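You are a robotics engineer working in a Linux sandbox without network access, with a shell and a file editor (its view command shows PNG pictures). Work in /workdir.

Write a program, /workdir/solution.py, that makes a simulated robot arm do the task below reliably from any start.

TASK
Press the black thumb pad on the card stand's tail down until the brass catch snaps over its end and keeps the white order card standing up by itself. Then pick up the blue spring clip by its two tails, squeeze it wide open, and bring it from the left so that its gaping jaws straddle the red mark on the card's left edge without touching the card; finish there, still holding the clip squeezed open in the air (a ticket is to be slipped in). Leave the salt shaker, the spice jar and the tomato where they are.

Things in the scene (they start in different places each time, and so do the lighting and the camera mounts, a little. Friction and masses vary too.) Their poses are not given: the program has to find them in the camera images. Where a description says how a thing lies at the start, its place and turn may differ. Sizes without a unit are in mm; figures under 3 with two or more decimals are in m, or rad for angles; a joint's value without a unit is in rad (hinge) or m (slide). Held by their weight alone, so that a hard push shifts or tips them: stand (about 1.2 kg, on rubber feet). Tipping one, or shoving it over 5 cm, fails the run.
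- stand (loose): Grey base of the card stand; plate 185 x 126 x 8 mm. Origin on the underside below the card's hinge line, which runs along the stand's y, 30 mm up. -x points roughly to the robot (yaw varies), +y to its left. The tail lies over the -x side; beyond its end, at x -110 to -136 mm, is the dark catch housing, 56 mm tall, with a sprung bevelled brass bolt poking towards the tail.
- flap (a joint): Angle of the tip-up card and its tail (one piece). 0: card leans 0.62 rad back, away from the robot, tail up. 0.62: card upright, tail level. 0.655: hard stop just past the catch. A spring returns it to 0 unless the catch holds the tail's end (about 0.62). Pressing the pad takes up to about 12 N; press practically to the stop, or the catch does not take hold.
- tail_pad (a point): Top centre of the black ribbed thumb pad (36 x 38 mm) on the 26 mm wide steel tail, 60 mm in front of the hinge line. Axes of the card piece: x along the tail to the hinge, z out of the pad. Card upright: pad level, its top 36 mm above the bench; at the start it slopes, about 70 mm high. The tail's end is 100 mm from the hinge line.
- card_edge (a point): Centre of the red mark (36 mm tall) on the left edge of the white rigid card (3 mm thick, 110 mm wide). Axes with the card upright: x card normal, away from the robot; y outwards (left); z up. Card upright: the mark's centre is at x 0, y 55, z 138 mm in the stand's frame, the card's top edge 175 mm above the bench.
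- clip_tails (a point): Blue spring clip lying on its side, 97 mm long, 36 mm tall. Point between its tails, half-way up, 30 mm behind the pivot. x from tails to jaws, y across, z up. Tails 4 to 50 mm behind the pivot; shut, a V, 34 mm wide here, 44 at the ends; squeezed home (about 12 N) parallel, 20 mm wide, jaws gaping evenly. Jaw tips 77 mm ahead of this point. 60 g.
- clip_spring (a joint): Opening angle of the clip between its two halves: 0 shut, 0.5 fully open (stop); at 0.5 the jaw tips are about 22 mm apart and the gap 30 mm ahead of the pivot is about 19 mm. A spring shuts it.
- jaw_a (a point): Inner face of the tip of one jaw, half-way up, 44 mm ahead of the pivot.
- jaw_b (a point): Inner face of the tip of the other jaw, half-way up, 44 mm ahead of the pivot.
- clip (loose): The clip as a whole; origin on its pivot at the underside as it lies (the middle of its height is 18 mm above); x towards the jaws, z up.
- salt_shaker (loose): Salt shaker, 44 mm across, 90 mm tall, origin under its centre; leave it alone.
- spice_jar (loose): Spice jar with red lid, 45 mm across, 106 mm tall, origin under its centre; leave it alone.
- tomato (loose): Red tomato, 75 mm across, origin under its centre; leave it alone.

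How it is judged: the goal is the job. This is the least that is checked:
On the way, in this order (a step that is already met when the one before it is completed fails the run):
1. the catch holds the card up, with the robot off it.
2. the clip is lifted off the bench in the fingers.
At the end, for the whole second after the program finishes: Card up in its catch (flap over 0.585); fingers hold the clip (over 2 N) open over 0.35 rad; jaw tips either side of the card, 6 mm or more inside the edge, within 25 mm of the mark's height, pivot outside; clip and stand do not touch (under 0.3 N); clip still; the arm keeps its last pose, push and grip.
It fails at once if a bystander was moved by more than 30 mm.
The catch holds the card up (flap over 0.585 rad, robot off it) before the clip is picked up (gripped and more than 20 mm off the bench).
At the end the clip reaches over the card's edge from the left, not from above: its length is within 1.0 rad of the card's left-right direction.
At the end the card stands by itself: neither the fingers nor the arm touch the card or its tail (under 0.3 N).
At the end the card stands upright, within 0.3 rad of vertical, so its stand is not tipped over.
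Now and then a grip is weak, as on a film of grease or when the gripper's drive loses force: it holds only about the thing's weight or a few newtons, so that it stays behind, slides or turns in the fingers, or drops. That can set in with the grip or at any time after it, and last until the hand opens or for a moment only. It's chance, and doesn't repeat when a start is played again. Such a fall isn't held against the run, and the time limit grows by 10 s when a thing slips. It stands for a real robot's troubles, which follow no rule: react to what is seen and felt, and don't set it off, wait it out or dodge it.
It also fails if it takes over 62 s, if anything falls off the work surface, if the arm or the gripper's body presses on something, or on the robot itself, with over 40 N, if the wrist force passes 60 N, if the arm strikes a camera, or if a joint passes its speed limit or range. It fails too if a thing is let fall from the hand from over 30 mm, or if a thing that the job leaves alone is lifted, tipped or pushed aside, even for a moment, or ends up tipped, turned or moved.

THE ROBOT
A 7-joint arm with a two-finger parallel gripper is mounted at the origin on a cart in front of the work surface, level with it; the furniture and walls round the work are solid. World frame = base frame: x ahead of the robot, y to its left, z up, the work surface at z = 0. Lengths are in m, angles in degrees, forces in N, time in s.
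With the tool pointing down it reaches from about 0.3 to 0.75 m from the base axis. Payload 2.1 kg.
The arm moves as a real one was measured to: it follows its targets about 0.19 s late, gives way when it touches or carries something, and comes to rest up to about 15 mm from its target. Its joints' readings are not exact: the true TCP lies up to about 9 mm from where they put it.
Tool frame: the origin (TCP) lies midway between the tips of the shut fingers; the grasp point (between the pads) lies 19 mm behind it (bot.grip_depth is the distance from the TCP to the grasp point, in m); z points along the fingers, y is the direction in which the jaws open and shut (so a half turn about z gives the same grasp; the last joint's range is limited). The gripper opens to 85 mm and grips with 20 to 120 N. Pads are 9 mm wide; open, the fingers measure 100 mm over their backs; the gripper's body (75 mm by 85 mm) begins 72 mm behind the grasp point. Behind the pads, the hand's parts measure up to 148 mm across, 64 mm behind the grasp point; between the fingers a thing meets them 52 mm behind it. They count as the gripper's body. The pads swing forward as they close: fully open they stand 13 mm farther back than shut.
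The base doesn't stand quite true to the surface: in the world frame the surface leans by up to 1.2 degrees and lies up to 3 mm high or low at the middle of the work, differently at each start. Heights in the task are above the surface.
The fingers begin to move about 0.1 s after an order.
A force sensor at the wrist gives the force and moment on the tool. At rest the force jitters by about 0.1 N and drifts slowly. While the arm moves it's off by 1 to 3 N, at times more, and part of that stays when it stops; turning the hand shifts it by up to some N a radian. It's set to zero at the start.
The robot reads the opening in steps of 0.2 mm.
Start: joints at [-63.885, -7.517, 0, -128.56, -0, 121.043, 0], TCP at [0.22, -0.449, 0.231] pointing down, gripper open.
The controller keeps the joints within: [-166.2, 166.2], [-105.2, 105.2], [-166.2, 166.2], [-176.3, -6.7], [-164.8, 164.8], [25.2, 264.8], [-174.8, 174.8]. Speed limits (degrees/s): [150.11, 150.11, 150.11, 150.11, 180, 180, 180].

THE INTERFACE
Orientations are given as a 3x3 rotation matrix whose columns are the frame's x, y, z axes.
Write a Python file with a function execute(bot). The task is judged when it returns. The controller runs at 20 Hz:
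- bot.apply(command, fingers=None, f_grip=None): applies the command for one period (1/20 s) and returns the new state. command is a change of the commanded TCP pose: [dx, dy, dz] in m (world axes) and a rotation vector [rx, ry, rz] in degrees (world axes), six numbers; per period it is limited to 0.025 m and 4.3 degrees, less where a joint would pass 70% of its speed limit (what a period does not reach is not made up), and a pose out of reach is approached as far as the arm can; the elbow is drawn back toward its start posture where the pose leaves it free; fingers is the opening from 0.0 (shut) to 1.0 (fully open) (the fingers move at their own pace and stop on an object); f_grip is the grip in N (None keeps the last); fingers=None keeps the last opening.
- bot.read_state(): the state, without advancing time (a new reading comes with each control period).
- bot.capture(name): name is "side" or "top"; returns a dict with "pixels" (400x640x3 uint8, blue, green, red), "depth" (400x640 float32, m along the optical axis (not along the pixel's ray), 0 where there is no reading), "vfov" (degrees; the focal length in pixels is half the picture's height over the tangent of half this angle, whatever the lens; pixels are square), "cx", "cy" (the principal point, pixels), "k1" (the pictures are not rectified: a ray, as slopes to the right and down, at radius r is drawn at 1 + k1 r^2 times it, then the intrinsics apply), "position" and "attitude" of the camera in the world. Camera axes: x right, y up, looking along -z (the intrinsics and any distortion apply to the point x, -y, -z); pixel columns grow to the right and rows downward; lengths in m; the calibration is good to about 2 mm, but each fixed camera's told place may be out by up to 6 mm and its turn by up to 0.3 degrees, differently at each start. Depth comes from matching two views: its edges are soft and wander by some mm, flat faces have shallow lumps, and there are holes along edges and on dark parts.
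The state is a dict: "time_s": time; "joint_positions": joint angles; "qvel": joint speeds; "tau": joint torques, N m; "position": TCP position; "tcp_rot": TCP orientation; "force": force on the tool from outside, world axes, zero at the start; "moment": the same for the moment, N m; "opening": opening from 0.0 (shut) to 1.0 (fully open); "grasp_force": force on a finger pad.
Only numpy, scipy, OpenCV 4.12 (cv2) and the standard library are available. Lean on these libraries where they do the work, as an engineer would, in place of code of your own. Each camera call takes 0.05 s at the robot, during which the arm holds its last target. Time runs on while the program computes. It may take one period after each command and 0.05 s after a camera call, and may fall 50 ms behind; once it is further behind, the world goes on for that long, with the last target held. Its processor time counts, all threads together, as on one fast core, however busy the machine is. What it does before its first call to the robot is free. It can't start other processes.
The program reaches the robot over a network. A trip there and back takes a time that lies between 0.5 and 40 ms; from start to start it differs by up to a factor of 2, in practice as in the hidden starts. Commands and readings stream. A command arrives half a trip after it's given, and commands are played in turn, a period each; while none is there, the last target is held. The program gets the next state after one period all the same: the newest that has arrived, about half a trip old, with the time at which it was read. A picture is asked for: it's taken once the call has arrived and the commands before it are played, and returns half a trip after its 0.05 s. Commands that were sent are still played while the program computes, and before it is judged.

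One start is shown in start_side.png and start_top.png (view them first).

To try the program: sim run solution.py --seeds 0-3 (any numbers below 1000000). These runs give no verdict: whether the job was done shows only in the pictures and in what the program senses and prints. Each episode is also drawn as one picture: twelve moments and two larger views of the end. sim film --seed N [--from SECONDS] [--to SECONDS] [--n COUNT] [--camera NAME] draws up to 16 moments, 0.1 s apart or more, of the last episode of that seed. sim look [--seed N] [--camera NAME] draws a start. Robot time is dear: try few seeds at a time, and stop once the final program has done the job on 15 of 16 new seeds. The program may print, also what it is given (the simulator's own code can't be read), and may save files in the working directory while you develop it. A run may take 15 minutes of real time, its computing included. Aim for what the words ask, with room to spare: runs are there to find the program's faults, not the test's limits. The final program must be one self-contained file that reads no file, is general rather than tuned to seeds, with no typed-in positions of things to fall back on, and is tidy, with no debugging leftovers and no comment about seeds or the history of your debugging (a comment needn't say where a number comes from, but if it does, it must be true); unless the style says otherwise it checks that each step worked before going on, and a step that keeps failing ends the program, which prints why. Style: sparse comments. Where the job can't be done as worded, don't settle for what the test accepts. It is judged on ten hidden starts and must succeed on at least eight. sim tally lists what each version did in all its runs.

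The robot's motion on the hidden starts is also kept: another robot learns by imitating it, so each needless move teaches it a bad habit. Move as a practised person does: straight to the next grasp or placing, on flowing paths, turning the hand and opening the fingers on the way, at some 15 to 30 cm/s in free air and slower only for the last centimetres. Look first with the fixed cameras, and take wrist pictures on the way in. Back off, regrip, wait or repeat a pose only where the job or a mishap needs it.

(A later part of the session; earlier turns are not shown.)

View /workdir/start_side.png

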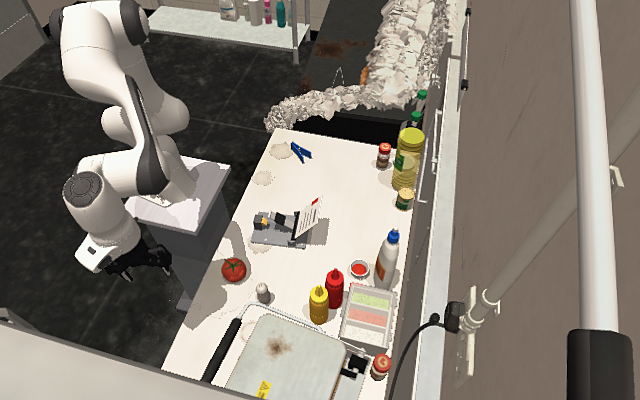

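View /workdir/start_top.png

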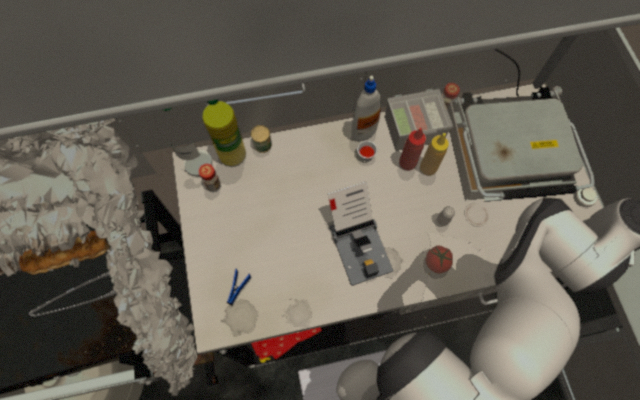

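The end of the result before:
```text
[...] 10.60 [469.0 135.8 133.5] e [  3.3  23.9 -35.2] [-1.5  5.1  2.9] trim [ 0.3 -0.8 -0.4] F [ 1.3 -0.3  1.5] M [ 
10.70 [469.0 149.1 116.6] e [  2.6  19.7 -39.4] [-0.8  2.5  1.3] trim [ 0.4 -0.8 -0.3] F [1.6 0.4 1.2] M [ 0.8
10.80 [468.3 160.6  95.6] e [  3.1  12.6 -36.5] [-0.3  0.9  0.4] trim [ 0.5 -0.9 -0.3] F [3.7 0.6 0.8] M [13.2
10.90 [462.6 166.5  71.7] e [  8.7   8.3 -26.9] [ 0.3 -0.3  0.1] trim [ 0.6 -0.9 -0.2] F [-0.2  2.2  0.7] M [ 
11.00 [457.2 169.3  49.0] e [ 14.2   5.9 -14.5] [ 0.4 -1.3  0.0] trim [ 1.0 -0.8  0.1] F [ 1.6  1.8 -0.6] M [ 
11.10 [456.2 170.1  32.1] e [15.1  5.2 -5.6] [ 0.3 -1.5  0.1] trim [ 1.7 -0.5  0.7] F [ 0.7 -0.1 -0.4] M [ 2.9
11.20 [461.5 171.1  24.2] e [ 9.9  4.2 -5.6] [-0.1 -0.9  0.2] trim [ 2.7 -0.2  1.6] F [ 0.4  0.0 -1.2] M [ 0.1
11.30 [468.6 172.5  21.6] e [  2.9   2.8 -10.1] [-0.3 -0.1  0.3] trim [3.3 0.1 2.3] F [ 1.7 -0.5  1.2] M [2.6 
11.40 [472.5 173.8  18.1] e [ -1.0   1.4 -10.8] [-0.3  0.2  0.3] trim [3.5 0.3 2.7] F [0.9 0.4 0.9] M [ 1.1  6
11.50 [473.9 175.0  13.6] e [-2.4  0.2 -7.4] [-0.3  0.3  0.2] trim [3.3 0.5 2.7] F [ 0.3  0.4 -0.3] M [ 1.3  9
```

```bash
cd /workdir && cat -n solution.py | sed -n 1,430p
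```

```bash
cd /workdir && cat -n solution.py | sed -n 431,900p; cat dev.py; cat pl.py
```

```text
     1	"""Latch the order card upright, then hold the spring clip open astride its red mark."""
     2	from collections import deque
     3	
     4	import cv2
     5	import numpy as np
     6	from scipy.interpolate import BPoly
     7	from scipy.ndimage import uniform_filter1d
     8	from scipy.spatial.transform import Rotation, Slerp
     9	
    10	cv2.setNumThreads(1)
    11	
    12	MM = 1e-3
    13	DT = 0.05
    14	UP = np.array([0.0, 0.0, 1.0])
    15	DOWN = np.diag([1.0, -1.0, -1.0])
    16	STROKE = 0.085
    17	
    18	HINGE = np.array([0.0, 0.0, 0.030])
    19	PAD = np.array([-0.060, 0.0, 0.036])
    20	MARK = np.array([0.0, 0.055, 0.138])
    21	UPRIGHT, FLAP_STOP = 0.62, 0.655
    22	
    23	CLIP_OPEN = 0.5
    24	CLIP_HALF_HEIGHT = 0.018
    25	JAW_TIP = np.array([0.044, 0.0, 0.0])
    26	PINCH = np.array([-0.034, 0.0, 0.0])
    27	TIP_PAST_PINCH = 0.009
    28	GRIP_FORCE = 60.0
    29	WIDE_GAP, NARROW_GAP = 0.080, 0.064
    30	BITE = 0.020
    31	STANDOFF = 0.022
    32	
    33	
    34	class Failure(Exception):
    35	    """A step did not work, and the job ends."""
    36	
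    37	
    38	class Slip(Exception):
    39	    """The clip is not held as it should be."""
    40	
    41	
    42	class Misplaced(Slip):
    43	    """The clip has slid or turned in the fingers, however firm the grip feels."""
    44	
    45	
    46	# ---------------------------------------------------------------- shapes
    47	
    48	CORNERS = np.array([[i, j, k] for i in (0, 1) for j in (0, 1) for k in (0, 1)])
    49	FACES = np.array([[0, 1, 3, 2], [4, 6, 7, 5], [0, 4, 5, 1], [2, 3, 7, 6], [0, 2, 6, 4], [1, 5, 7, 3]])
    50	
    51	
    52	def rot_x(angle):
    53	    c, s = np.cos(angle), np.sin(angle)
    54	    return np.array([[1, 0, 0], [0, c, -s], [0, s, c]])
    55	
    56	
    57	def rot_y(angle):
    58	    c, s = np.cos(angle), np.sin(angle)
    59	    return np.array([[c, 0, s], [0, 1, 0], [-s, 0, c]])
    60	
    61	
    62	def rot_z(angle):
    63	    c, s = np.cos(angle), np.sin(angle)
    64	    return np.array([[c, -s, 0], [s, c, 0], [0, 0, 1]])
    65	
    66	
    67	def wrap(angle):
    68	    return (angle + np.pi) % (2 * np.pi) - np.pi
    69	
    70	
    71	def heading(axes):
    72	    return np.arctan2(axes[1, 0], axes[0, 0])
    73	
    74	
    75	def box(x, y, z, taper=0.0, skew=0.0):
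    76	    """Corners of a box given in mm; its top drops by `taper` and it shifts by `skew` in y towards +x."""
    77	    corners = np.array([x, y, z], float)[np.arange(3), CORNERS]
    78	    corners[[5, 7], 2] -= taper
    79	    corners[4:, 1] += skew
    80	    return corners * MM
    81	
    82	
    83	FLAP_PARTS = np.array([
    84	    box((-100, -6), (-13, 13), (28.5, 32.5)),
    85	    box((-77, -43), (-18.5, 18.5), (32, 36)),
    86	    box((-5.7, 5.7), (-56, 56), (34.5, 49)),
    87	    box((-1.5, 1.5), (-55, 55), (49, 175)),
    88	    box((-1.8, 1.8), (40.5, 55.3), (120, 156)),
    89	    box((-1.7, -1.5), (-41, 8), (149, 157)),
    90	    *[box((-1.7, -1.5), (-41, end), (z - 1.3, z + 1.3))
    91	      for end, z in ((25, 128.5), (17, 110.5), (29, 92.5), (3, 74.5))]])
    92	CATCH_PARTS = np.array([box((-110, -95), (-10, 10), (34, 51), taper=11.5),
    93	                        box((-136, -110), (-15, 15), (8, 56))])
    94	CLIP_HALF = np.array([box((-50, 0), (6, 10), (-18, 18)),
    95	                      box((0, 43), (5.7, 9.7), (-18, 18), skew=5.6),
    96	                      box((43, 47), (11.3, 16), (-16.3, 16.3))])
    97	CLIP_HINGE = np.array([box((-5, 5), (-6, 6), (-18, -11)), box((-4, 4), (-5, 5), (-11, 14))])
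    98	FINGERS = np.array([box((-5, 5), (10, 17), (-45, 0)), box((-5, 5), (-17, -10), (-45, 0))])
    99	
   100	# Paint of each face label in the clip's drawing: blue rim and wall, black tip, spring, finger, card.
   101	RIM, WALL, TIP, SPRING, FINGER, CARD = range(1, 7)
   102	HALF_PAINTS = ([WALL] * 4 + [RIM] * 2) * 2 + [TIP] * 6
   103	CLIP_PAINTS = np.array([0] + HALF_PAINTS * 2 + [WALL] * 6 + [SPRING] * 6 + [FINGER] * 12 + list(range(CARD, CARD + 6)))
   104	
   105	# Clearance hull of the part-open hand in the tool frame, as low and high corners: four for the fingers, then the rest.
   106	HAND_HULL = np.array([
   107	    [(-7, -39, -35), (7, 39, 0)],
   108	    [(-13, -51, -52), (13, 51, -35)],
   109	    [(-15, -64, -80), (15, 64, -50)],
   110	    [(-18, -70, -118), (18, 70, -78)],
   111	    [(-38, -43, -170), (38, 43, -85)],
   112	    [(-48, -48, -330), (48, 48, -165)],
   113	    [(0, 0, -262), (82, 56, -183)],
   114	    [(0, 0, -262), (56, 82, -183)]]) * MM
   115	
   116	
   117	def on_flap(points, flap):
   118	    return (points - HINGE) @ rot_y(UPRIGHT - flap).T + HINGE
   119	
   120	
   121	def stand_shape(origin, axes, flap, eye):
   122	    """The stand's boxes in the world, and the order in which to paint them."""
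   123	    boxes = np.concatenate([on_flap(FLAP_PARTS, flap), CATCH_PARTS]) @ axes.T + origin
   124	    from_front = ((eye - origin) @ axes - HINGE) @ rot_y(UPRIGHT - flap)[:, 0] < 0
   125	    return boxes, [2, 3, 4, 5, 6, 7, 8, 9, 0, 1, 10, 11] if from_front else [0, 1, 11, 10, 2, 3, 4]
   126	
   127	
   128	def clip_shape(pivot, axes, opening, eye):
   129	    """The clip's boxes in the world (two halves, then the hinge), and the order in which to paint them."""
   130	    half = CLIP_HALF @ rot_z((opening - CLIP_OPEN) / 2).T
   131	    mirrored = half[:, [2, 3, 0, 1, 6, 7, 4, 5]] * [1, -1, 1]
   132	    boxes = np.concatenate([half, mirrored, CLIP_HINGE]) @ axes.T + pivot
   133	    along, across = ((eye - pivot) @ axes)[:2]
   134	    order = [0, 1, 2] if along > 0 else [2, 1, 0]
   135	    far, near = (3, 0) if across > 0 else (0, 3)
   136	    return boxes, [i + far for i in order] + [6, 7] + [i + near for i in order]
   137	
   138	
   139	def held_clip_shape(pivot, axes, hand, card, eye):
   140	    """The open clip with what may hide parts of it: the fingers and the card."""
   141	    boxes, order = clip_shape(pivot, axes, CLIP_OPEN, eye)
   142	    fingers = FINGERS @ hand.T + pivot + axes @ PINCH + hand[:, 2] * TIP_PAST_PINCH
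   143	    far, near = (9, 8) if (eye - pivot) @ hand[:, 1] > 0 else (8, 9)
   144	    return np.concatenate([boxes, fingers, [card]]), [far, *order[:5], 10, *order[5:], near]
   145	
   146	
   147	# ---------------------------------------------------------------- vision
   148	
   149	class View:
   150	    """One picture with its camera model."""
   151	
   152	    def __init__(self, shot):
   153	        self.image, self.depth = shot["pixels"], shot["depth"]
   154	        self.eye, self.axes = np.asarray(shot["position"]), np.asarray(shot["attitude"])
   155	        self.focal = self.image.shape[0] / 2 / np.tan(np.radians(shot["vfov"]) / 2)
   156	        self.centre, self.k1 = np.array([shot["cx"], shot["cy"]]), shot["k1"]
   157	
   158	    def project(self, points):
   159	        local = (points - self.eye) @ self.axes
   160	        slope = local[..., :2] * [1, -1] / -local[..., 2:]
   161	        return self.centre + self.focal * slope * (1 + self.k1 * (slope ** 2).sum(-1, keepdims=True))
   162	
   163	    def distance(self, points):
   164	        return (self.eye - points) @ self.axes[:, 2]
   165	
   166	    def lift(self, rows, cols):
   167	        drawn = (np.c_[cols, rows] - self.centre) / self.focal
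   168	        slope = drawn / (1 + self.k1 * (drawn ** 2).sum(1, keepdims=True))
   169	        rays = np.c_[slope[:, 0], -slope[:, 1], -np.ones(len(slope))]
   170	        return self.eye + (rays * self.depth[rows, cols, None]) @ self.axes.T
   171	
   172	    def cloud(self):
   173	        """Points of every other pixel that does not lie on a depth edge."""
   174	        kernel = np.ones((3, 3), np.uint8)
   175	        smooth = (self.depth > 0) & (cv2.morphologyEx(self.depth, cv2.MORPH_GRADIENT, kernel) < 0.04)
   176	        smooth[::2, ::2] = smooth[1::2, 1::2] = False
   177	        return self.lift(*np.nonzero(smooth))
   178	
   179	
   180	class Bench:
   181	    """The work surface as one camera sees it."""
   182	
   183	    def __init__(self, view, cloud):
   184	        x, y, z = cloud.T
   185	        points = cloud[(x > 0.3) & (x < 0.75) & (abs(y) < 0.38) & (abs(z) < 0.03)]
   186	        if len(points) < 500:
   187	            raise Failure("the bench is not in view")
   188	        design, keep = np.c_[points[:, :2], np.ones(len(points))], slice(None)
   189	        for _ in range(5):
   190	            self.plane = np.linalg.lstsq(design[keep], points[keep, 2], rcond=None)[0]
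   191	            miss = points[:, 2] - design @ self.plane
   192	            keep = abs(miss) < 2.2 * max(miss[keep].std(), 0.003)
   193	        self.axes = Rotation.from_rotvec([self.plane[1], -self.plane[0], 0]).as_matrix()
   194	        cols, rows = view.project(points[keep][::10]).round().astype(int).T
   195	        self.white = np.median(view.image[rows, cols], axis=0).astype(np.float32)
   196	
   197	    def height(self, points):
   198	        return points[..., 2] - points[..., :2] @ self.plane[:2] - self.plane[2]
   199	
   200	    def pose(self, x, y, yaw, height=0.0):
   201	        return np.array([x, y, self.plane @ [x, y, 1] + height]), self.axes @ rot_z(yaw)
   202	
   203	    def blueness(self, view):
   204	        return view.image[..., 0] / self.white[0] - view.image[..., 2] / self.white[2]
   205	
   206	
   207	class Window:
   208	    """A part of a picture into which boxes are drawn."""
   209	    FINE = 3
   210	
   211	    def __init__(self, view, boxes, margin):
   212	        self.view = view
   213	        pixels, size = view.project(boxes.reshape(-1, 3)), np.array(view.image.shape[1::-1])
   214	        self.low = np.clip(pixels.min(0) - margin, 0, size - 8).astype(int)
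   215	        high = np.clip(pixels.max(0) + margin, self.low + 8, size).astype(int)
   216	        self.size = tuple(int(n) for n in high - self.low)
   217	        self.cut = np.s_[self.low[1]:high[1], self.low[0]:high[0]]
   218	
   219	    def labels(self, boxes, order):
   220	        """Supersampled picture holding 1 + 6 * box + face for each visible face."""
   221	        out = np.zeros((self.size[1] * self.FINE, self.size[0] * self.FINE), np.uint8)
   222	        pixels = (self.view.project(boxes) - self.low + 0.5) * self.FINE - 0.5
   223	        pixels = np.round(pixels * 16).astype(np.int32)
   224	        a, b, c = (boxes[:, FACES[:, i]] for i in range(3))
   225	        facing = (np.cross(b - a, c - b) * (self.view.eye - a)).sum(-1) > 0
   226	        for i in order:
   227	            for face in np.flatnonzero(facing[i]):
   228	                cv2.fillConvexPoly(out, pixels[i, FACES[face]], int(1 + 6 * i + face), cv2.LINE_8, 4)
   229	        return out
   230	
   231	    def shrink(self, fine, blur):
   232	        coarse = cv2.resize(fine.astype(np.float32, copy=False), self.size, interpolation=cv2.INTER_AREA)
   233	        return cv2.GaussianBlur(coarse, (0, 0), blur)
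   234	
   235	
   236	def fit_colours(view, shape, guess, steps, blurs, paints=np.arange(256)):
   237	    """Move a shape until its drawing matches the picture. Faces with the same paint share one free colour."""
   238	    params, steps = np.array(guess, float), np.array(steps)
   239	    boxes = shape(params)[0]
   240	    window = Window(view, boxes, 8)
   241	    raw, depth = view.image[window.cut].astype(np.float32), view.depth[window.cut]
   242	    hidden = (depth > 0) & (depth < view.distance(boxes).min() - 0.04)
   243	    hidden = cv2.dilate(hidden.astype(np.uint8), np.ones((5, 5), np.uint8)) > 0
   244	    for blur in blurs:
   245	        image, spread = cv2.GaussianBlur(raw, (0, 0), blur), np.hypot(blur, 0.5)
   246	        labels = paints[window.labels(*shape(params))]
   247	        cover = window.shrink(labels > 0, spread)
   248	        used = (cover > 0.03) & ~hidden
   249	        if used.sum() < 100:
   250	            raise Failure("the camera's view is blocked")
   251	        free = (cover < 0.1).astype(np.float32)[..., None]
   252	        behind = cv2.GaussianBlur(image * free, (0, 0), 2)[used]
   253	        behind /= cv2.GaussianBlur(free, (0, 0), 2)[used][:, None] + 1e-6
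   254	        ids = np.flatnonzero(np.bincount(labels.ravel())[1:]) + 1
   255	        shares = np.stack([window.shrink(labels == i, spread)[used] for i in ids], 1)
   256	        own = image[used] - behind * (1 - cover[used, None])
   257	        mean = shares.T @ image[used] / (shares.sum(0)[:, None] + 1e-6)
   258	        colours = np.linalg.solve(shares.T @ shares + 0.3 * np.eye(len(ids)), shares.T @ own + 0.3 * mean)
   259	        palette = np.zeros((256, 4), np.float32)
   260	        palette[ids] = np.c_[colours, np.ones(len(ids))]
   261	        palette = palette[paints]
   262	
   263	        def paint(p):
   264	            drawn = window.shrink(np.take(palette, window.labels(*shape(p)), 0), spread)[used]
   265	            return drawn[:, :3] + behind * (1 - drawn[:, 3:])
   266	
   267	        miss = own - shares @ colours
   268	        weight = np.repeat(1 / (1 + (miss ** 2).mean(1) / 15 ** 2), 3)
   269	        slope = np.stack([(paint(params + s) - paint(params - s)).ravel() / 2 for s in np.diag(steps)], 1)
   270	        weighted = slope.T * weight
   271	        move = np.linalg.solve(weighted @ slope + 100 * np.eye(len(steps)), weighted @ miss.ravel())
   272	        params += steps * np.clip(1.3 * move, -4, 4)
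   273	    return params
   274	
   275	
   276	def search_stand(cloud, bench):
   277	    """Best (x, y, yaw) and score for the leaning card's stand in a height map."""
   278	    cell, low, size, half = 0.005, np.array([0.2, -0.45]), (140, 200), 30
   279	    height, index = bench.height(cloud), np.floor((cloud[:, :2] - low) / cell).astype(int)
   280	    inside = (index >= 0).all(1) & (index < size).all(1) & (height < 0.3)
   281	    heights = np.zeros(size, np.float32)
   282	    np.maximum.at(heights, tuple(index[inside].T), height[inside])
   283	
   284	    def layers(h):
   285	        return np.exp(-((h[..., None] - [0.005, 0.06, 0.095, 0.13]) / 0.014) ** 2).astype(np.float32)
   286	
   287	    scene = layers(cv2.medianBlur(heights, 3))
   288	    grid_x, grid_y = np.mgrid[-half:half + 1, -half:half + 1] * cell
   289	    found = []
   290	    for yaw in np.arange(-0.84, 0.85, 0.12):
   291	        x, y = grid_x * np.cos(yaw) + grid_y * np.sin(yaw), abs(grid_y * np.cos(yaw) - grid_x * np.sin(yaw))
   292	        model = layers(np.select(
   293	            [(x > 0.005) & (x < 0.08) & (y < 0.055), (x > -0.08) & (x < -0.02) & (y < 0.015),
   294	             (x > -0.136) & (x < -0.105) & (y < 0.015), (x > -0.14) & (x < -0.01) & (y > 0.025) & (y < 0.06),
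   295	             (x > 0.01) & (x < 0.07) & (y > 0.065) & (y < 0.08)],
   296	            [HINGE[2] + x / np.tan(UPRIGHT), PAD[2] - x * np.tan(UPRIGHT), 0.056, 0.008, 0.005], -1.0))
   297	        template = model * np.float32([0.3, 1, 1, 1])
   298	        score = cv2.matchTemplate(scene, template, cv2.TM_CCORR) / (template * model).sum()
   299	        best = np.unravel_index(score.argmax(), score.shape)
   300	        found.append((score[best], (*(low + (np.array(best) + half + 0.5) * cell), yaw)))
   301	    return max(found)
   302	
   303	
   304	def draw_clip(window, shape, blur):
   305	    """Coverage of the clip's blue rims and of its blue walls."""
   306	    palette = np.float32(CLIP_PAINTS[:, None] == [RIM, WALL])
   307	    return window.shrink(np.take(palette, window.labels(*shape), 0), blur)
   308	
   309	
   310	def fit_clip(view, blue, shape, guess, steps, blurs):
   311	    """Move the clip's drawing onto the blue in the picture; also gives the share of blue explained."""
   312	    params, steps = np.array(guess, float), np.array(steps)
   313	    window = Window(view, shape(params)[0][:6], 12)
   314	    raw = np.maximum(blue[window.cut], 0)
   315	    for blur in blurs:
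   316	        image, spread = cv2.GaussianBlur(raw, (0, 0), blur).ravel(), np.hypot(blur, 0.5)
   317	
   318	        def draw(p):
   319	            return draw_clip(window, shape(p), spread).reshape(-1, 2)
   320	
   321	        drawn = draw(params)
   322	        design = np.c_[drawn, np.ones(len(drawn))]
   323	        gains = np.linalg.lstsq(design, image, rcond=None)[0]
   324	        miss = image - design @ gains
   325	        weight = 1 / (1 + (miss / 0.08) ** 2)
   326	        slope = np.stack([(draw(params + s) - draw(params - s)) @ gains[:2] / 2 for s in np.diag(steps)], 1)
   327	        weighted = slope.T * weight
   328	        move = np.linalg.solve(weighted @ slope + 1e-3 * np.eye(len(steps)), weighted @ miss)
   329	        params += steps * np.clip(1.2 * move, -5, 5)
   330	    seen = gains[:2].max() > 0.12
   331	    return params, seen * (1 - miss.var() / (image.var() + 1e-9))
   332	
   333	
   334	def match_clip(view, blue, shape, angles, plane, reach):
   335	    """Best (shift, shift, angle) for the clip's drawing, shifted by up to `reach` pixels within a plane."""
   336	    drawings = [shape((0, 0, angle)) for angle in angles]
   337	    extent = np.array([boxes[:6] for boxes, _ in drawings])
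   338	    inner, outer = Window(view, extent, 3), Window(view, extent, 3 + reach)
   339	    scene = cv2.GaussianBlur(np.maximum(blue[outer.cut], 0), (0, 0), 1.2)
   340	    middle = extent.mean((0, 1, 2))
   341	    to_pixels = (view.project(middle + MM * plane.T) - view.project(middle)).T / MM
   342	    found = []
   343	    for angle, drawing in zip(angles, drawings):
   344	        template = draw_clip(inner, drawing, 1.3) @ np.float32([1, 0.6])
   345	        _, score, _, corner = cv2.minMaxLoc(cv2.matchTemplate(scene, template, cv2.TM_CCOEFF_NORMED))
   346	        found.append((score, (*np.linalg.solve(to_pixels, outer.low + corner - inner.low), angle)))
   347	    return max(found)[1]
   348	
   349	
   350	def search_clip(view, bench):
   351	    """(x, y, yaw) of the pivot of the shut clip lying on its side and the fit's quality, or None."""
   352	    blue = bench.blueness(view)
   353	    rows, cols = np.nonzero((blue > 0.2) & (view.depth > 0))
   354	    points = view.lift(rows, cols)
   355	    low = (abs(bench.height(points) - 0.025) < 0.035) & (abs(points[:, 0] - 0.55) < 0.3) & (abs(points[:, 1]) < 0.42)
   356	    if low.sum() < 20:
   357	        return None
   358	    votes = np.zeros(blue.shape, np.float32)
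   359	    votes[rows[low], cols[low]] = blue[rows[low], cols[low]] - 0.2
   360	    peak = np.unravel_index(cv2.GaussianBlur(votes, (0, 0), 6).argmax(), votes.shape)
   361	    blob = np.r_[points[low & (np.hypot(rows - peak[0], cols - peak[1]) < 30), :2].mean(0), 0]
   362	
   363	    def shape(p):
   364	        return clip_shape(*bench.pose(*(blob + p), CLIP_HALF_HEIGHT), 0.0, view.eye)
   365	
   366	    guess = match_clip(view, blue, shape, np.arange(30) * np.pi / 15, bench.axes[:, :2], 10)
   367	    fit, quality = fit_clip(view, blue, shape, guess, [MM, MM, 0.02], [1.5, 1.2, 1, 0.8, 0.8])
   368	    return blob + fit, quality
   369	
   370	
   371	def mean_pose(poses):
   372	    poses = np.array(poses)
   373	    return np.r_[poses[:, :2].mean(0), np.angle(np.exp(1j * poses[:, 2]).sum())]
   374	
   375	
   376	class Scene:
   377	    """What the two cameras see. Each has its own small pose error; the robot aims at their mean."""
   378	
   379	    def __init__(self, bot):
   380	        self.bot = bot
   381	        views = self.look("top", "side")
   382	        clouds = {name: view.cloud() for name, view in views.items()}
   383	        self.benches = {name: Bench(views[name], clouds[name]) for name in views}
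   384	        score, guess = search_stand(clouds["top"], self.benches["top"])
   385	        if score < 0.5:
   386	            raise Failure("the card stand was not found")
   387	        self.stands = {}
   388	        for name, view in views.items():
   389	            bench = self.benches[name]
   390	            guess = self.stands[name] = fit_colours(
   391	                view, lambda p: stand_shape(*bench.pose(*p), 0.0, view.eye), guess,
   392	                [MM, MM, 0.01], [2.5, 2.5, 2.5, 2, 1.5, 1, 0.7, 0.7])
   393	        self.stand_place = mean_pose(list(self.stands.values()))
   394	        self.shifts = {name: self.stand_place - place for name, place in self.stands.items()}
   395	        if np.hypot(*self.shifts["top"][:2]) > 0.014 or abs(self.shifts["top"][2]) > 0.04:
   396	            raise Failure("the cameras disagree about the stand")
   397	        self.up = sum(bench.axes[:, 2] for bench in self.benches.values()) / 2
   398	        self.clip_place = self.locate_clip(views)
   399	        if self.clip_place is None:
   400	            raise Failure("the clip was not found")
   401	        self.clutter = self.gather_clutter(clouds)
   402	
   403	    def pose(self, x, y, yaw, height=0.0):
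   404	        origin = sum(bench.pose(x, y, yaw, height)[0] for bench in self.benches.values()) / 2
   405	        return origin, Rotation.from_rotvec(np.cross(UP, self.up)).as_matrix() @ rot_z(yaw)
   406	
   407	    @property
   408	    def stand(self):
   409	        return self.pose(*self.stand_place)
   410	
   411	    def look(self, *names):
   412	        return {name: View(self.bot.capture(name)) for name in names}
   413	
   414	    def locate_clip(self, views):
   415	        found = {name: search_clip(view, self.benches[name]) for name, view in views.items()}
   416	        good = [(fit[1], fit[0] + self.shifts[name]) for name, fit in found.items() if fit and fit[1] > 0.8]
   417	        if not good:
   418	            return None
   419	        best = max(good, key=lambda item: item[0])[1]
   420	        return mean_pose([place for _, place in good
   421	                          if np.hypot(*(place - best)[:2]) < 0.008 and abs(wrap(place[2] - best[2])) < 0.08])
   422	
   423	    def gather_clutter(self, clouds):
   424	        """Points on the things that stand on and round the bench, without the stand and the robot."""
   425	        origin, axes = self.stand
   426	        kept = []
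   427	        for name, cloud in clouds.items():
   428	            height = self.benches[name].height(cloud)
   429	            cloud = cloud + [*self.shifts[name][:2], 0]
   430	            local = (cloud - origin) @ axes
```

```text
   431	            on_stand = (abs(local[:, 0] + 0.02) < 0.13) & (abs(local[:, 1]) < 0.075)
   432	            arm = np.linalg.norm(cloud[:, :2] - self.bot.read_state()["position"][:2], axis=1) < 0.25
   433	            kept.append(cloud[(height > 0.045) & (height < 0.45) & ~on_stand & ~(arm & (height > 0.2))
   434	                              & (abs(cloud[:, 0] - 0.57) < 0.32) & (abs(cloud[:, 1]) < 0.6)])
   435	        points = np.concatenate(kept)
   436	        _, first, count = np.unique(np.floor(points / 0.012).astype(int) @ [1, 1000, 1000000],
   437	                                    return_index=True, return_counts=True)
   438	        return points[first[count > 1]]
   439	
   440	    def obstacles(self):
   441	        origin, axes = self.stand
   442	        card = np.mgrid[0:1, -55:56:11, 35:176:14].reshape(3, -1).T
   443	        housing = np.mgrid[-136:-109:13, -15:16:15, 56:57].reshape(3, -1).T
   444	        tail = np.mgrid[-100:1:20, -15:16:30, 36:37].reshape(3, -1).T
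   445	        plate = np.mgrid[-140:46:18.5, -63:64:21, 8:9].reshape(3, -1).T
   446	        return np.concatenate([self.clutter, np.concatenate([card, housing, tail, plate]) * MM @ axes.T + origin])
   447	
   448	    def card_leans(self, view):
   449	        """Whether the side camera finds a surface where the card rests when it is not caught."""
   450	        origin, axes = self.benches["side"].pose(*self.stands["side"])
   451	        face = np.mgrid[0:1, -35:36:10, 105:156:10].reshape(3, -1).T * MM
   452	        points = on_flap(face, 0.0) @ axes.T + origin
   453	        cols, rows = view.project(points).round().astype(int).T
   454	        depth = view.depth[rows, cols]
   455	        if not depth.any():
   456	            raise Failure("the card cannot be seen")
   457	        return np.mean(abs(depth - view.distance(points))[depth > 0] < 0.02) > 0.5
   458	
   459	    def refit_stand(self, view):
   460	        """Follow the latched stand in the side camera, since pressing can shift it."""
   461	        bench = self.benches["side"]
   462	        fit = fit_colours(view, lambda p: stand_shape(*bench.pose(*p), UPRIGHT, view.eye),
   463	                          self.stands["side"], [MM, MM, 0.01], [2, 2, 1.5, 1, 0.7, 0.7])
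   464	        print("refit", fit - self.stands["side"])
   465	        self.stands["side"] = fit
   466	        self.stand_place = fit + self.shifts["side"]
   467	
   468	    def measure_held_clip(self, view, pivot, axes, hand):
   469	        """Pivot, axes and droop of the held clip. It is measured against the stand, so camera errors cancel."""
   470	        bench = self.benches["side"]
   471	        (origin, frame), (seen_origin, seen_frame) = self.stand, bench.pose(*self.stands["side"])
   472	        turn, plane = seen_frame @ frame.T, seen_frame[:, :2]
   473	        pinch, axes, hand = seen_origin + turn @ (pivot + axes @ PINCH - origin), turn @ axes, turn @ hand
   474	        card, blue = FLAP_PARTS[3] @ seen_frame.T + seen_origin, bench.blueness(view)
   475	
   476	        def pose(x, y, yaw, droop=0.0):
   477	            turned = axes @ rot_y(droop) @ rot_z(yaw)
   478	            return pinch + plane @ [x, y] - turned @ PINCH, turned
   479	
   480	        def shape(p):
   481	            return held_clip_shape(*pose(*p), hand, card, view.eye)
   482	
   483	        steps, blurs = [MM, 1.5 * MM, 0.02, 0.04], [1.5, 1.2, 1, 1, 1]
   484	        guess = match_clip(view, blue, shape, np.linspace(-0.28, 0.28, 9), plane, 9)
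   485	        level, quality = fit_clip(view, blue, shape, guess, steps[:3], blurs)
   486	        x, y, droop = match_clip(view, blue, lambda p: shape((*p[:2], level[2], p[2])),
   487	                                 np.arange(-0.2, 1.5, 0.2), plane, 9)
   488	        drooped, drooped_quality = fit_clip(view, blue, shape, (x, y, level[2], droop), steps, blurs)
   489	        print("held", level, quality, drooped, drooped_quality)
   490	        if drooped[3] > 0.25 and drooped_quality > max(quality + 0.02, 0.7):
   491	            fit = drooped
   492	        elif quality > 0.75 and np.hypot(*level[:2]) < 0.025:
   493	            fit = np.r_[fit_colours(view, shape, level, steps[:3], [1, 1, 0.8, 0.7, 0.7], CLIP_PAINTS), 0.0]
   494	        else:
   495	            raise Misplaced("the open clip is not seen where the hand should hold it")
   496	        pivot, axes = pose(*fit)
   497	        return origin + turn.T @ (pivot - seen_origin), turn.T @ axes, fit[3]
   498	
   499	
   500	# ---------------------------------------------------------------- planning
   501	
   502	def clearance(positions, rotations, obstacles, hull):
   503	    """Distance from the hand's hull to the nearest obstacle point, for each pose."""
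   504	    low, high = positions.min(0) - [0.2, 0.2, 0.08], positions.max(0) + [0.2, 0.2, 0.36]
   505	    near = obstacles[((obstacles > low) & (obstacles < high)).all(1)].astype(np.float32)
   506	    if not len(near):
   507	        return np.ones(len(positions))
   508	    local = ((near - positions[:, None]) @ rotations).astype(np.float32).transpose(2, 0, 1).copy()
   509	    squares = [sum(np.maximum(abs(local[i] - (a[i] + b[i]) / 2) - (b[i] - a[i]) / 2, 0) ** 2 for i in range(3)).min(1)
   510	               for a, b in hull.astype(np.float32)]
   511	    return np.sqrt(np.min(squares, 0))
   512	
   513	
   514	def smoothstep(t):
   515	    t = np.clip(t, 0, 1)
   516	    return t * t * (3 - 2 * t)
   517	
   518	
   519	def curve(controls, start_axes, end_axes, turn=(0.0, 0.85), count=120):
   520	    """Poses along a Bezier curve; the hand turns within the given share of its length."""
   521	    positions = BPoly(np.array(controls)[:, None], [0, 1])(np.linspace(0, 1, count))
   522	    length = np.r_[0, np.linalg.norm(np.diff(positions, axis=0), axis=1).cumsum()]
   523	    share = smoothstep((length / (length[-1] + 1e-9) - turn[0]) / (turn[1] - turn[0]))
   524	    # Headings are blended unwrapped, which keeps the last joint off its limits.
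   525	    first, last = heading(start_axes), heading(end_axes)
   526	    tilt = Slerp([0, 1], Rotation.from_matrix([rot_z(-first) @ start_axes, rot_z(-last) @ end_axes]))(share)
   527	    return positions, (Rotation.from_rotvec(np.outer(first + share * (last - first), UP)) * tilt).as_matrix()
   528	
   529	
   530	def clearest(paths, obstacles, hull, wanted=0.025):
   531	    """The first path that keeps its distance as well as its ends allow, or else the roomiest."""
   532	    scored = []
   533	    for positions, rotations in paths:
   534	        gaps = clearance(positions[4::5], rotations[4::5], obstacles, hull)
   535	        if gaps.min() >= min(wanted, 0.9 * gaps[0], 0.9 * gaps[-1]):
   536	            return positions, rotations
   537	        scored.append((gaps.min(), (positions, rotations)))
   538	    return max(scored, key=lambda item: item[0])[1]
   539	
   540	
   541	def timed(positions, rotations, speed, end_speed=0.0, slow_zone=0.025, slow_speed=0.07):
   542	    """Sample a path once per period, within speed, turn rate and acceleration limits."""
   543	    turns = Rotation.from_matrix(rotations)
   544	    moves = np.diff(positions, axis=0)
   545	    step = np.hypot(np.linalg.norm(moves, axis=1), (turns[1:] * turns[:-1].inv()).magnitude() * 0.2) + 1e-9
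   546	    along = np.r_[0, step.cumsum()]
   547	    bend = np.linalg.norm(np.diff(moves / step[:, None], axis=0), axis=1) / step[1:]
   548	    caps = np.r_[0, np.clip(np.sqrt(0.9 / (bend + 1e-6)), 0.03, speed), end_speed]
   549	    caps = np.where(along[-1] - along < slow_zone, np.minimum(caps, slow_speed), caps)
   550	    apart = along[:, None] - along
   551	    limit = np.sqrt((caps ** 2 + 2 * np.where(apart > 0, 0.7, -0.45) * apart).min(1))
   552	    times = np.r_[0, (2 * step / (limit[1:] + limit[:-1])).cumsum()]
   553	    ticks = np.linspace(0, times[-1], int(np.ceil(times[-1] / DT)) + 1)
   554	    at = np.clip(np.interp(ticks, times, along), 0, along[-1])
   555	    if not end_speed:
   556	        at = np.clip(uniform_filter1d(np.r_[at, at[-1]], 3, mode="nearest"), 0, along[-1])
   557	    return list(zip(np.stack([np.interp(at[1:], along, axis) for axis in positions.T], 1),
   558	                    Slerp(along, turns)(at[1:]).as_matrix()))
   559	
   560	
   561	# ---------------------------------------------------------------- arm
   562	
   563	def jacobian(joints, tip):
   564	    links = [(0, 0.333, 0), (0, 0, -1), (0, 0.316, 1), (0.0825, 0, 1), (-0.0825, 0.384, -1), (0, 0, 1), (0.088, 0, 1)]
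   565	    axes, place, columns = np.eye(3), np.zeros(3), []
   566	    for (offset, length, twist), angle in zip(links, np.radians(joints)):
   567	        axes = axes @ rot_x(twist * np.pi / 2)
   568	        place = place + axes @ [offset, 0, 0] + axes[:, 2] * length
   569	        axes = axes @ rot_z(angle)
   570	        columns.append(np.r_[np.cross(axes[:, 2], tip - place), axes[:, 2]])
   571	    return np.array(columns).T
   572	
   573	
   574	def difference(pose, other):
   575	    return np.r_[pose[0] - other[0], Rotation.from_matrix(pose[1] @ other[1].T).as_rotvec()]
   576	
   577	
   578	class Arm:
   579	    """Streams target poses, making up for the arm's joint friction and sag."""
   580	    LAG = 5
   581	    TRIM_LIMIT = np.repeat([0.025, 0.08], 3)
   582	    # By how much each joint's target must lead, in rad: to move at all, to stay put, per rad/s and per rad/s^2.
   583	    STICTION = np.array([3, 15, 1, 18, 19, 22, 20]) * 1e-3
   584	    SAG = np.array([0, -9, 0, -5, 0, -4, 0]) * 1e-3
   585	    DRAG = np.array([0, 48, 20, 48, 0, -13, 0]) * 1e-3
   586	    INERTIA = np.array([0, 15, 0, 4, 0, 0, 0]) * 1e-3
   587	    JOINT_STEP = np.radians([150, 150, 150, 150, 180, 180, 180]) * 0.55 * DT
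   588	
   589	    def __init__(self, bot):
   590	        self.bot = bot
   591	        self.state = bot.read_state()
   592	        self.sent = self.state["position"].copy(), self.state["tcp_rot"].copy()
   593	        self.trim, self.lead = np.zeros(6), np.zeros(7)
   594	        self.forces = deque([self.state["force"]], 4)
   595	        self.restart()
   596	
   597	    def restart(self):
   598	        """Plan on from where the hand really is."""
   599	        self.position, self.axes = self.state["position"].copy(), self.state["tcp_rot"].copy()
   600	        self.recent = deque([(self.position, self.axes)] * (self.LAG + 1), self.LAG + 1)
   601	
   602	    @property
   603	    def gap(self):
   604	        return self.state["opening"] * STROKE
   605	
   606	    def step(self, position, axes, fingers=None, grip=None, yielding=False):
   607	        """One period. When yielding there is no feedback, so that the arm stays soft in contact."""
   608	        self.position, self.axes = position, axes
   609	        self.recent.append((position, axes))
   610	        to_hand = jacobian(self.state["joint_positions"], self.state["position"])
   611	        to_joints = np.linalg.pinv(to_hand, rcond=0.01)
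   612	        earlier, later = (to_joints @ difference(self.recent[i + 2], self.recent[i]) / (2 * DT) for i in (0, 2))
   613	        rate, acceleration = (earlier + later) / 2, (later - earlier) / (2 * DT)
   614	        error = difference(self.recent[0], (self.state["position"], self.state["tcp_rot"])) * (not yielding)
   615	        error = np.clip(error, -self.TRIM_LIMIT / 2, self.TRIM_LIMIT / 2)
   616	        calm = 1 / (1 + (np.linalg.norm(position - self.recent[0][0]) / (0.08 * self.LAG * DT)) ** 2)
   617	        self.trim = np.clip(self.trim + 0.08 * calm * error, -self.TRIM_LIMIT, self.TRIM_LIMIT)
   618	        moving = np.tanh(later / 0.012)
   619	        wish = 0.85 * moving + 0.7 * (1 - abs(moving)) * np.tanh(to_joints @ error / 0.008)
   620	        self.lead += 0.6 * (self.STICTION * wish - self.lead)
   621	        lead = self.lead + self.SAG + self.DRAG * rate + self.INERTIA * acceleration
   622	        offset = self.trim + 0.3 * calm * error + to_hand @ lead
   623	        command = difference((position + offset[:3], Rotation.from_rotvec(offset[3:]).as_matrix() @ axes), self.sent)
   624	        command /= max(1, np.linalg.norm(command[:3]) / 0.024, np.linalg.norm(command[3:]) / np.radians(4.2),
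   625	                       (abs(to_joints @ command) / self.JOINT_STEP).max())
   626	        move, turn = command[:3], command[3:]
   627	        self.sent = self.sent[0] + move, Rotation.from_rotvec(turn).as_matrix() @ self.sent[1]
   628	        self.state = self.bot.apply(np.r_[move, np.degrees(turn)], fingers, grip)
   629	        self.forces.append(self.state["force"])
   630	
   631	    def hold(self, **orders):
   632	        self.step(self.position, self.axes, **orders)
   633	
   634	    def within(self, tolerance):
   635	        return np.linalg.norm(self.position - self.state["position"]) < tolerance
   636	
   637	
   638	# ---------------------------------------------------------------- the job
   639	
   640	class Job:
   641	    def __init__(self, bot):
   642	        self.scene = Scene(bot)
   643	        self.plan_grasp(DOWN)
   644	        self.arm = Arm(bot)
   645	        self.home = self.arm.position, self.arm.axes
   646	        self.height_bias = 0.0
   647	        self.pivot_in_hand = None
   648	
   649	    def run(self):
   650	        self.latch_card()
   651	        for attempt in range(5):
   652	            try:
   653	                if not self.grip_is_firm():
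   654	                    self.squeeze()
   655	                if not self.at_card():
   656	                    self.carry()
   657	                self.straddle()
   658	                return
   659	            except Slip as slip:
   660	                print(f"at {self.arm.state['time_s']:.1f} s: {slip}")
   661	                if attempt < 4:
   662	                    self.recover(isinstance(slip, Misplaced))
   663	        raise Failure("the clip keeps slipping")
   664	
   665	    def side_view(self):
   666	        view = self.scene.look("side")["side"]
   667	        self.arm.state = self.arm.bot.read_state()
   668	        return view
   669	
   670	    def latch_card(self):
   671	        """Press the pad and go on to the clip; the catch is checked from there, with the hand out of the way."""
   672	        for attempt in range(3):
   673	            self.press_pad(outward=0.003 + 0.005 * attempt, limit=28 + 3 * attempt)
   674	            self.reach_for_clip()
   675	            view = self.side_view()
   676	            if not self.scene.card_leans(view):
   677	                self.scene.refit_stand(view)
   678	                return
   679	            print("the catch did not take hold")
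   680	            self.travel(*self.raised())
   681	        raise Failure("the catch does not hold the card")
   682	
   683	    def press_pad(self, outward, limit):
   684	        """Press `outward` of the pad's centre, where the lever is longer, until the stop is felt."""
   685	        arm, (origin, axes) = self.arm, self.scene.stand
< truncated lines 256-267 >
...        while firm < 2:
   698	            push = (arm.state["force"] - zero) @ axes[:, 2]
   699	            left = (arm.state["position"] - origin) @ axes[:, 2] - stop
   700	            if push > 10 and left < 0.022:
   701	                met_bolt = max(met_bolt, left)
   702	            if peak > 13 and push < peak - 6:
   703	                height, peak = height + min(0.0015 * (peak - 10), 0.022), -np.inf  # the bolt gave way: ease off
   704	            elif peak >= 0 and left > 0.004:
   705	                peak = max(peak, push) if left < 0.022 else 0.0
   706	            # The bolt resists about 10 mm above the stop; until it has given way, more force is needed as proof.
   707	            enough = 14 if met_bolt - left > 0.0085 else np.interp(left, [0.002, 0.008], [20, limit])
   708	            firm = firm + 1 if push > enough else 0
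   709	            height -= 0.0 if firm else DT * np.interp(push, [8, 16], [0.07, 0.04])
   710	            if height < stop - 0.08 or left < -0.018:
   711	                raise Failure("the finger did not meet the pad's stop")
   712	            # Pushed straight down, the arm would also push forwards, so the target slants back.
   713	            x = np.interp(height, arc[:, 2], arc[:, 0]) - 0.6 * max(stop - height, 0.0)
   714	            arm.step(origin + axes @ [x, 0, height], hand, yielding=push > 3 or left < 0.035)
   715	        self.height_bias = np.clip(left - 0.001, -0.009, 0.009)
   716	        print("pressed", left, met_bolt, push, (arm.state["position"] - origin) @ axes)
   717	        arm.restart()
   718	
   719	    def plan_grasp(self, present):
   720	        """The most upright grasp on the tails that keeps the hand clear of the things around."""
   721	        scene = self.scene
   722	        pivot, clip = scene.pose(*scene.clip_place, CLIP_HALF_HEIGHT)
   723	        origin, axes = scene.stand
   724	        x, y, _ = (pivot + clip @ PINCH - origin) @ axes
   725	        if -0.15 < x < 0.055 and abs(y) < 0.075:
   726	            pivot = pivot + 0.008 * UP  # on the stand's plate
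   727	        options = []
   728	        for half_turn in (np.pi, 0.0):
   729	            at_clip = wrap(scene.clip_place[2] + half_turn)
   730	            at_card = wrap(scene.stand_place[2] - np.pi / 2 + half_turn)
   731	            turning = abs(at_clip - heading(present)) + abs(at_card - at_clip)
   732	            options.append((turning + 10 * (abs(at_clip - np.arctan2(pivot[1], pivot[0])) > 2.5), half_turn))
   733	        facing = rot_z(min(options)[1]) @ DOWN
   734	        tilts = np.radians([(roll, lean) for roll in (0, -9, 9, -18, 18) for lean in (0, -10, 10, -20, 20, -30)])
   735	        hands = np.array([clip @ rot_x(roll) @ rot_y(lean) @ facing for roll, lean in tilts])
   736	        raised = np.outer(abs(np.sin(tilts[:, 0])) * 0.028, UP)
   737	        tips = pivot + clip @ PINCH + hands[:, :, 2] * TIP_PAST_PINCH + raised
   738	        obstacles = scene.obstacles()
   739	        gaps = clearance(tips, hands, obstacles, HAND_HULL)
   740	        best = np.argmax(np.minimum(gaps, 0.018) - abs(tilts) @ [0.012, 0.006])
   741	        print("grasp", gaps[0], gaps[best], np.degrees(tilts[best]))
   742	        if gaps[best] < 0.002:
   743	            raise Failure("there is no room for the hand round the clip's tails")
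   744	        self.grasp = tips[best], hands[best]
   745	        beside_fingers = clearance(tips[[best]], hands[[best]], obstacles, HAND_HULL[:4])[0]
   746	        self.approach_gap = WIDE_GAP if beside_fingers > 0.02 else NARROW_GAP
   747	        self.lying = pivot, clip
   748	        self.clip_in_hand = (rot_y(tilts[best, 1]) @ facing).T
   749	
   750	    def raised(self):
   751	        """The present pose, lifted above the card's top."""
   752	        return np.r_[self.arm.position[:2], 0.22], self.arm.axes
   753	
   754	    def travel(self, end, hand):
   755	        """Take the empty hand straight to a pose in free air."""
   756	        arm = self.arm
   757	        for pose in timed(*curve([arm.position, end], arm.axes, hand), 0.28, slow_zone=0.0):
   758	            arm.step(*pose)
   759	
   760	    def reach_for_clip(self):
   761	        arm, axes = self.arm, self.scene.stand[1]
   762	        start, hand = arm.position, self.grasp[1]
   763	        tip, back = self.grasp[0] + self.height_bias * UP, -hand[:, 2]
   764	        off = abs((tip - start) @ hand)
   765	
   766	        def paths():
   767	            if arm.gap > 0.05 and (off < [0.04, 0.008, 0.012]).all() and np.trace(hand.T @ arm.axes) > 2.95:
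   768	                yield curve([start, tip], arm.axes, hand)
   769	            lowest = np.interp(np.hypot(*off[:2]), [0.03, 0.15], [0.07, 0.12])
   770	            for top, swerve in ((lowest, 0.0), (0.15, 0.03), (0.21, 0.04), (0.28, 0.04)):
   771	                rise = max(top - start[2], 0.0) * UP
   772	                yield curve([start, start + 0.7 * rise, start + 1.2 * rise - swerve * axes[:, 0],
   773	                             tip + back * (top + 0.02), tip + back * 0.7 * top, tip + back * 0.4 * top, tip],
   774	                            arm.axes, hand, (0.15, 0.7))
   775	
   776	        poses = timed(*clearest(paths(), self.scene.obstacles(), HAND_HULL), 0.28, slow_zone=0.03, slow_speed=0.08)
   777	        i, free_force = 0, np.inf
   778	        for tick in range(len(poses) + 24):
   779	            arm.step(*poses[min(i, len(poses) - 1)], fingers=self.approach_gap / STROKE if tick > 7 else None)
   780	            ahead, miss = (tip - arm.position) @ hand, (tip - arm.state["position"]) @ hand
   781	            if miss[2] > 0.045:
   782	                free_force = np.mean(arm.forces, 0)[2]
   783	            elif 2 * i > len(poses) and arm.state["force"][2] - free_force > 8:
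   784	                print("the fingers came down on something")
   785	                arm.restart()
   786	                return
   787	            if i >= len(poses) and arm.within(0.004):
   788	                return
   789	            # The fingers go down past the top of the tails only once they are in line with them.
   790	            entering = 0.015 < ahead[2] < 0.03 and miss[2] > ahead[2]
   791	            if entering: print("gate", miss.round(4))
   792	            i += not (entering and abs(miss[1]) > (self.approach_gap - 0.046) / 3)
   793	
   794	    def grip_is_firm(self):
   795	        return 0.011 < self.arm.gap < 0.0215 and self.arm.state["grasp_force"] > 0.4 * GRIP_FORCE
   796	
   797	    def feel(self):
   798	        return f"gap {self.arm.gap / MM:.0f} mm, {self.arm.state['grasp_force']:.0f} N"
   799	
   800	    def close_fingers(self):
   801	        firm = 0
   802	        for _ in range(19):
   803	            self.arm.hold(fingers=0.0, grip=GRIP_FORCE, yielding=self.arm.gap < 0.045)
   804	            firm = firm + 1 if self.grip_is_firm() else 0
   805	            if firm == 2:
   806	                return True
   807	        return False
   808	
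   809	    def open_fingers(self):
   810	        for _ in range(14):
   811	            self.arm.hold(fingers=self.approach_gap / STROKE, yielding=self.arm.gap < 0.04)
   812	            if self.arm.gap > self.approach_gap - 0.005:
   813	                return
   814	
   815	    def squeeze(self):
   816	        arm, (pivot, clip) = self.arm, self.lying
   817	        self.pivot_in_hand = None
   818	        if arm.state["position"][2] - self.height_bias > pivot[2] + 0.012:
   819	            raise Slip("the fingers did not get down round the tails")
   820	        firm = self.close_fingers()
   821	        tip, hand = arm.state["position"] - self.height_bias * UP, arm.state["tcp_rot"]
   822	        if not firm:
   823	            raise Slip(f"no firm grip ({self.feel()})")
   824	        pinch = (hand.T @ (pivot + clip @ PINCH - tip)) * [1, 0, 1]  # the fingers centre the clip
   825	        self.pivot_in_hand = pinch - self.clip_in_hand @ PINCH
   826	
   827	    def held_pose(self):
   828	        """Pivot and axes of the clip in the hand."""
   829	        tip, hand = self.arm.state["position"], self.arm.state["tcp_rot"]
   830	        return tip - self.height_bias * UP + hand @ self.pivot_in_hand, hand @ self.clip_in_hand
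   831	
   832	    def jaws_from_mark(self):
   833	        """Where the point between the jaw tips is, from the mark, in the stand's axes."""
   834	        (pivot, clip), (origin, axes) = self.held_pose(), self.scene.stand
   835	        return (pivot + clip @ JAW_TIP - origin) @ axes - MARK
   836	
   837	    def at_card(self, gap=0.005):
   838	        across, outwards, upwards = self.jaws_from_mark()
   839	        return abs(across) < 0.02 and -0.05 < outwards < gap and abs(upwards) < 0.04
   840	
   841	    def pose_at_card(self, bite):
   842	        """Hand pose that puts the jaw tips `bite` inside the card's edge, without leaning over the card."""
   843	        origin, axes = self.scene.stand
   844	        along, _, down = self.clip_in_hand[2]
   845	        lean = np.arctan2(-along, -down)
   846	        clip = axes @ rot_z(-np.pi / 2) @ rot_y(min(lean, 0.14) - lean)
   847	        hand = clip @ self.clip_in_hand.T
   848	        jaws = origin + axes @ (MARK - [0, bite, 0])
   849	        return jaws - clip @ JAW_TIP - hand @ self.pivot_in_hand + self.height_bias * UP, hand
   850	
   851	    def loaded_hull(self):
   852	        corners = box((-50, 47), (-16, 16), (-18, 18)) @ self.clip_in_hand.T + self.pivot_in_hand
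   853	        return np.concatenate([HAND_HULL, [[corners.min(0), corners.max(0)]]])
   854	
   855	    def move_clip(self, poses, tolerance, wait=lambda: False):
   856	        """Follow the poses and come to rest, feeling the grip all the way."""
   857	        arm, weak, i = self.arm, 0, 0
   858	        for _ in range(len(poses) + 24):
   859	            arm.step(*poses[min(i, len(poses) - 1)])
   860	            weak = 0 if self.grip_is_firm() else weak + 1
   861	            if weak == 2:
   862	                raise Slip(f"the grip gave way ({self.feel()})")
   863	            if i > len(poses) + 2 and not weak and arm.within(tolerance):
   864	                return
   865	            i += not wait()
   866	
   867	    def carry(self):
   868	        arm, axes = self.arm, self.scene.stand[1]
   869	        start, (end, hand) = arm.position, self.pose_at_card(-STANDOFF)
   870	        rise, span = max(end[2] - start[2], 0.0), min(np.linalg.norm(end - start) / 0.12, 1.0)
   871	        paths = (curve([start, start + (0.8 * rise + lift) * UP, end + axes @ [0, wide * span, lift], end],
   872	                       arm.axes, hand, (0.12, 0.92))
   873	                 for lift, wide in ((0, 0.035), (0, 0.08), (0.06, 0.08), (0.14, 0.08), (0.24, 0.1)))
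   874	        path = clearest(paths, self.scene.obstacles(), self.loaded_hull())
   875	        self.move_clip(timed(*path, 0.27, slow_zone=0.0), 0.005)
   876	
   877	    def see_clip(self):
   878	        view, arm = self.side_view(), self.arm
   879	        self.scene.refit_stand(view)
   880	        tip, hand = arm.state["position"] - self.height_bias * UP, arm.state["tcp_rot"]
   881	        pivot, clip, droop = self.scene.measure_held_clip(view, *self.held_pose(), hand)
   882	        if droop:
   883	            raise Misplaced(f"the clip has turned in the fingers by {np.degrees(droop):.0f} degrees")
   884	        self.pivot_in_hand, self.clip_in_hand = hand.T @ (pivot - tip), hand.T @ clip
   885	        print("miss", self.jaws_from_mark())
   886	
   887	    def straddle(self):
   888	        arm, (origin, axes) = self.arm, self.scene.stand
   889	
   890	        def off_line():
   891	            """True while the jaws are about to pass the edge, but are not yet centred on it."""
   892	            across, outwards, _ = self.jaws_from_mark()
   893	            ahead = (arm.state["position"] - arm.position) @ axes[:, 1]
   894	            return outwards > 0 and outwards - ahead < 0.004 and abs(across) > 0.004
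   895	
   896	        if not self.at_card():
   897	            self.see_clip()
   898	            end, hand = self.pose_at_card(BITE)
   899	            lined_up = self.pose_at_card(-0.4 * self.jaws_from_mark()[1])[0]
   900	            path = curve([arm.position, lined_up, lined_up, lined_up, end], arm.axes, hand, (0.0, 0.5))
import pickle, os, numpy as np, traceback, time
NS={}
exec(compile(open('/workdir/solution.py').read(),'solution.py','exec'),NS)
F=open('/workdir/fault.txt').read().split() or ['','',0]
FAULT=F[:2];FAULT_GAP=F[2]
class Rec:
    def __init__(s,b): s.b=b; s.log=[]; s.shots=[]; s.grip_depth=b.grip_depth; s.arm=None; s.job=None; s.n=0
    def read_state(s): return s.b.read_state()
    def apply(s,c,fingers=None,f_grip=None):
        j=s.job; now=s.b.read_state(); jm=None
        if j is not None and getattr(j,'pivot_in_hand',None) is not None and now['grasp_force']>30: jm=j.jaws_from_mark()
        kind,where=FAULT
        if kind and s.n==0 and jm is not None and (now['position'][2]>.07 if where=='lift' else jm[1]<float(where) and abs(jm[2])<.03): s.n=1;print('FAULT',kind,now['time_s'])
        if s.n>0:
            s.n+=1
            if kind=='weak':
                if fingers is not None and fingers>.5: s.n=-1
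                else: fingers=float(FAULT_GAP)/85
            elif s.n<int(kind): fingers=float(FAULT_GAP)/85
            else: fingers=0.;s.n=-1
        st=s.b.apply(c,fingers,f_grip); a=s.arm
        s.log.append(dict(st,cmd=np.array(c),fingers=fingers,ref=a.position.copy(),refR=a.axes.copy(),trim=a.trim.copy(),jm=jm)); return st
    def capture(s,n):
        c=s.b.capture(n); s.shots.append((n,c,s.b.read_state())); return c
def execute(bot):
    r=Rec(bot); init=NS['Arm'].__init__
    def ini(self,*a): init(self,*a); r.arm=self
    NS['Arm'].__init__=ini
    run=NS['Job'].run
    def rn(self): r.job=self; run(self)
    NS['Job'].run=rn
    try: NS['execute'](r)
    except Exception: print(traceback.format_exc())
    a=[l['jm'][0] for l in r.log if l['jm'] is not None and -.04<l['jm'][1]<.003 and abs(l['jm'][2])<.03]
    if a: print('worst across',np.round(np.abs(a).max()*1e3,1))
    key='%.4f'%r.shots[0][1]['position'][0]+'_%.4f'%r.shots[0][1]['position'][1]
    pickle.dump((r.log,r.shots),open(f'/workdir/logs/{key}.pkl','wb')); print('log',key)
import pickle,sys,numpy as np,glob,os
from scipy.spatial.transform import Rotation as R
f=[g for g in glob.glob('logs/*') if sys.argv[1] in g][0]
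log,shots=pickle.load(open(f,'rb'))
a,b,k=(float(v) for v in sys.argv[2:5])
np.set_printoptions(precision=1,suppress=True,linewidth=200,floatmode='fixed')
for l in [l for l in log if a<=l['time_s']<=b][::int(k)]:
    print('%.2f'%l['time_s'],l['position']*1e3,'e',(l['ref']-l['position'])*1e3,np.degrees(R.from_matrix(l['refR']@l['tcp_rot'].T).as_rotvec()),'trim',l['trim'][:3]*1e3,'F',l['force'],'M',l['moment']*100,'%.1f %.1f'%(l['opening']*85,l['grasp_force']))
```

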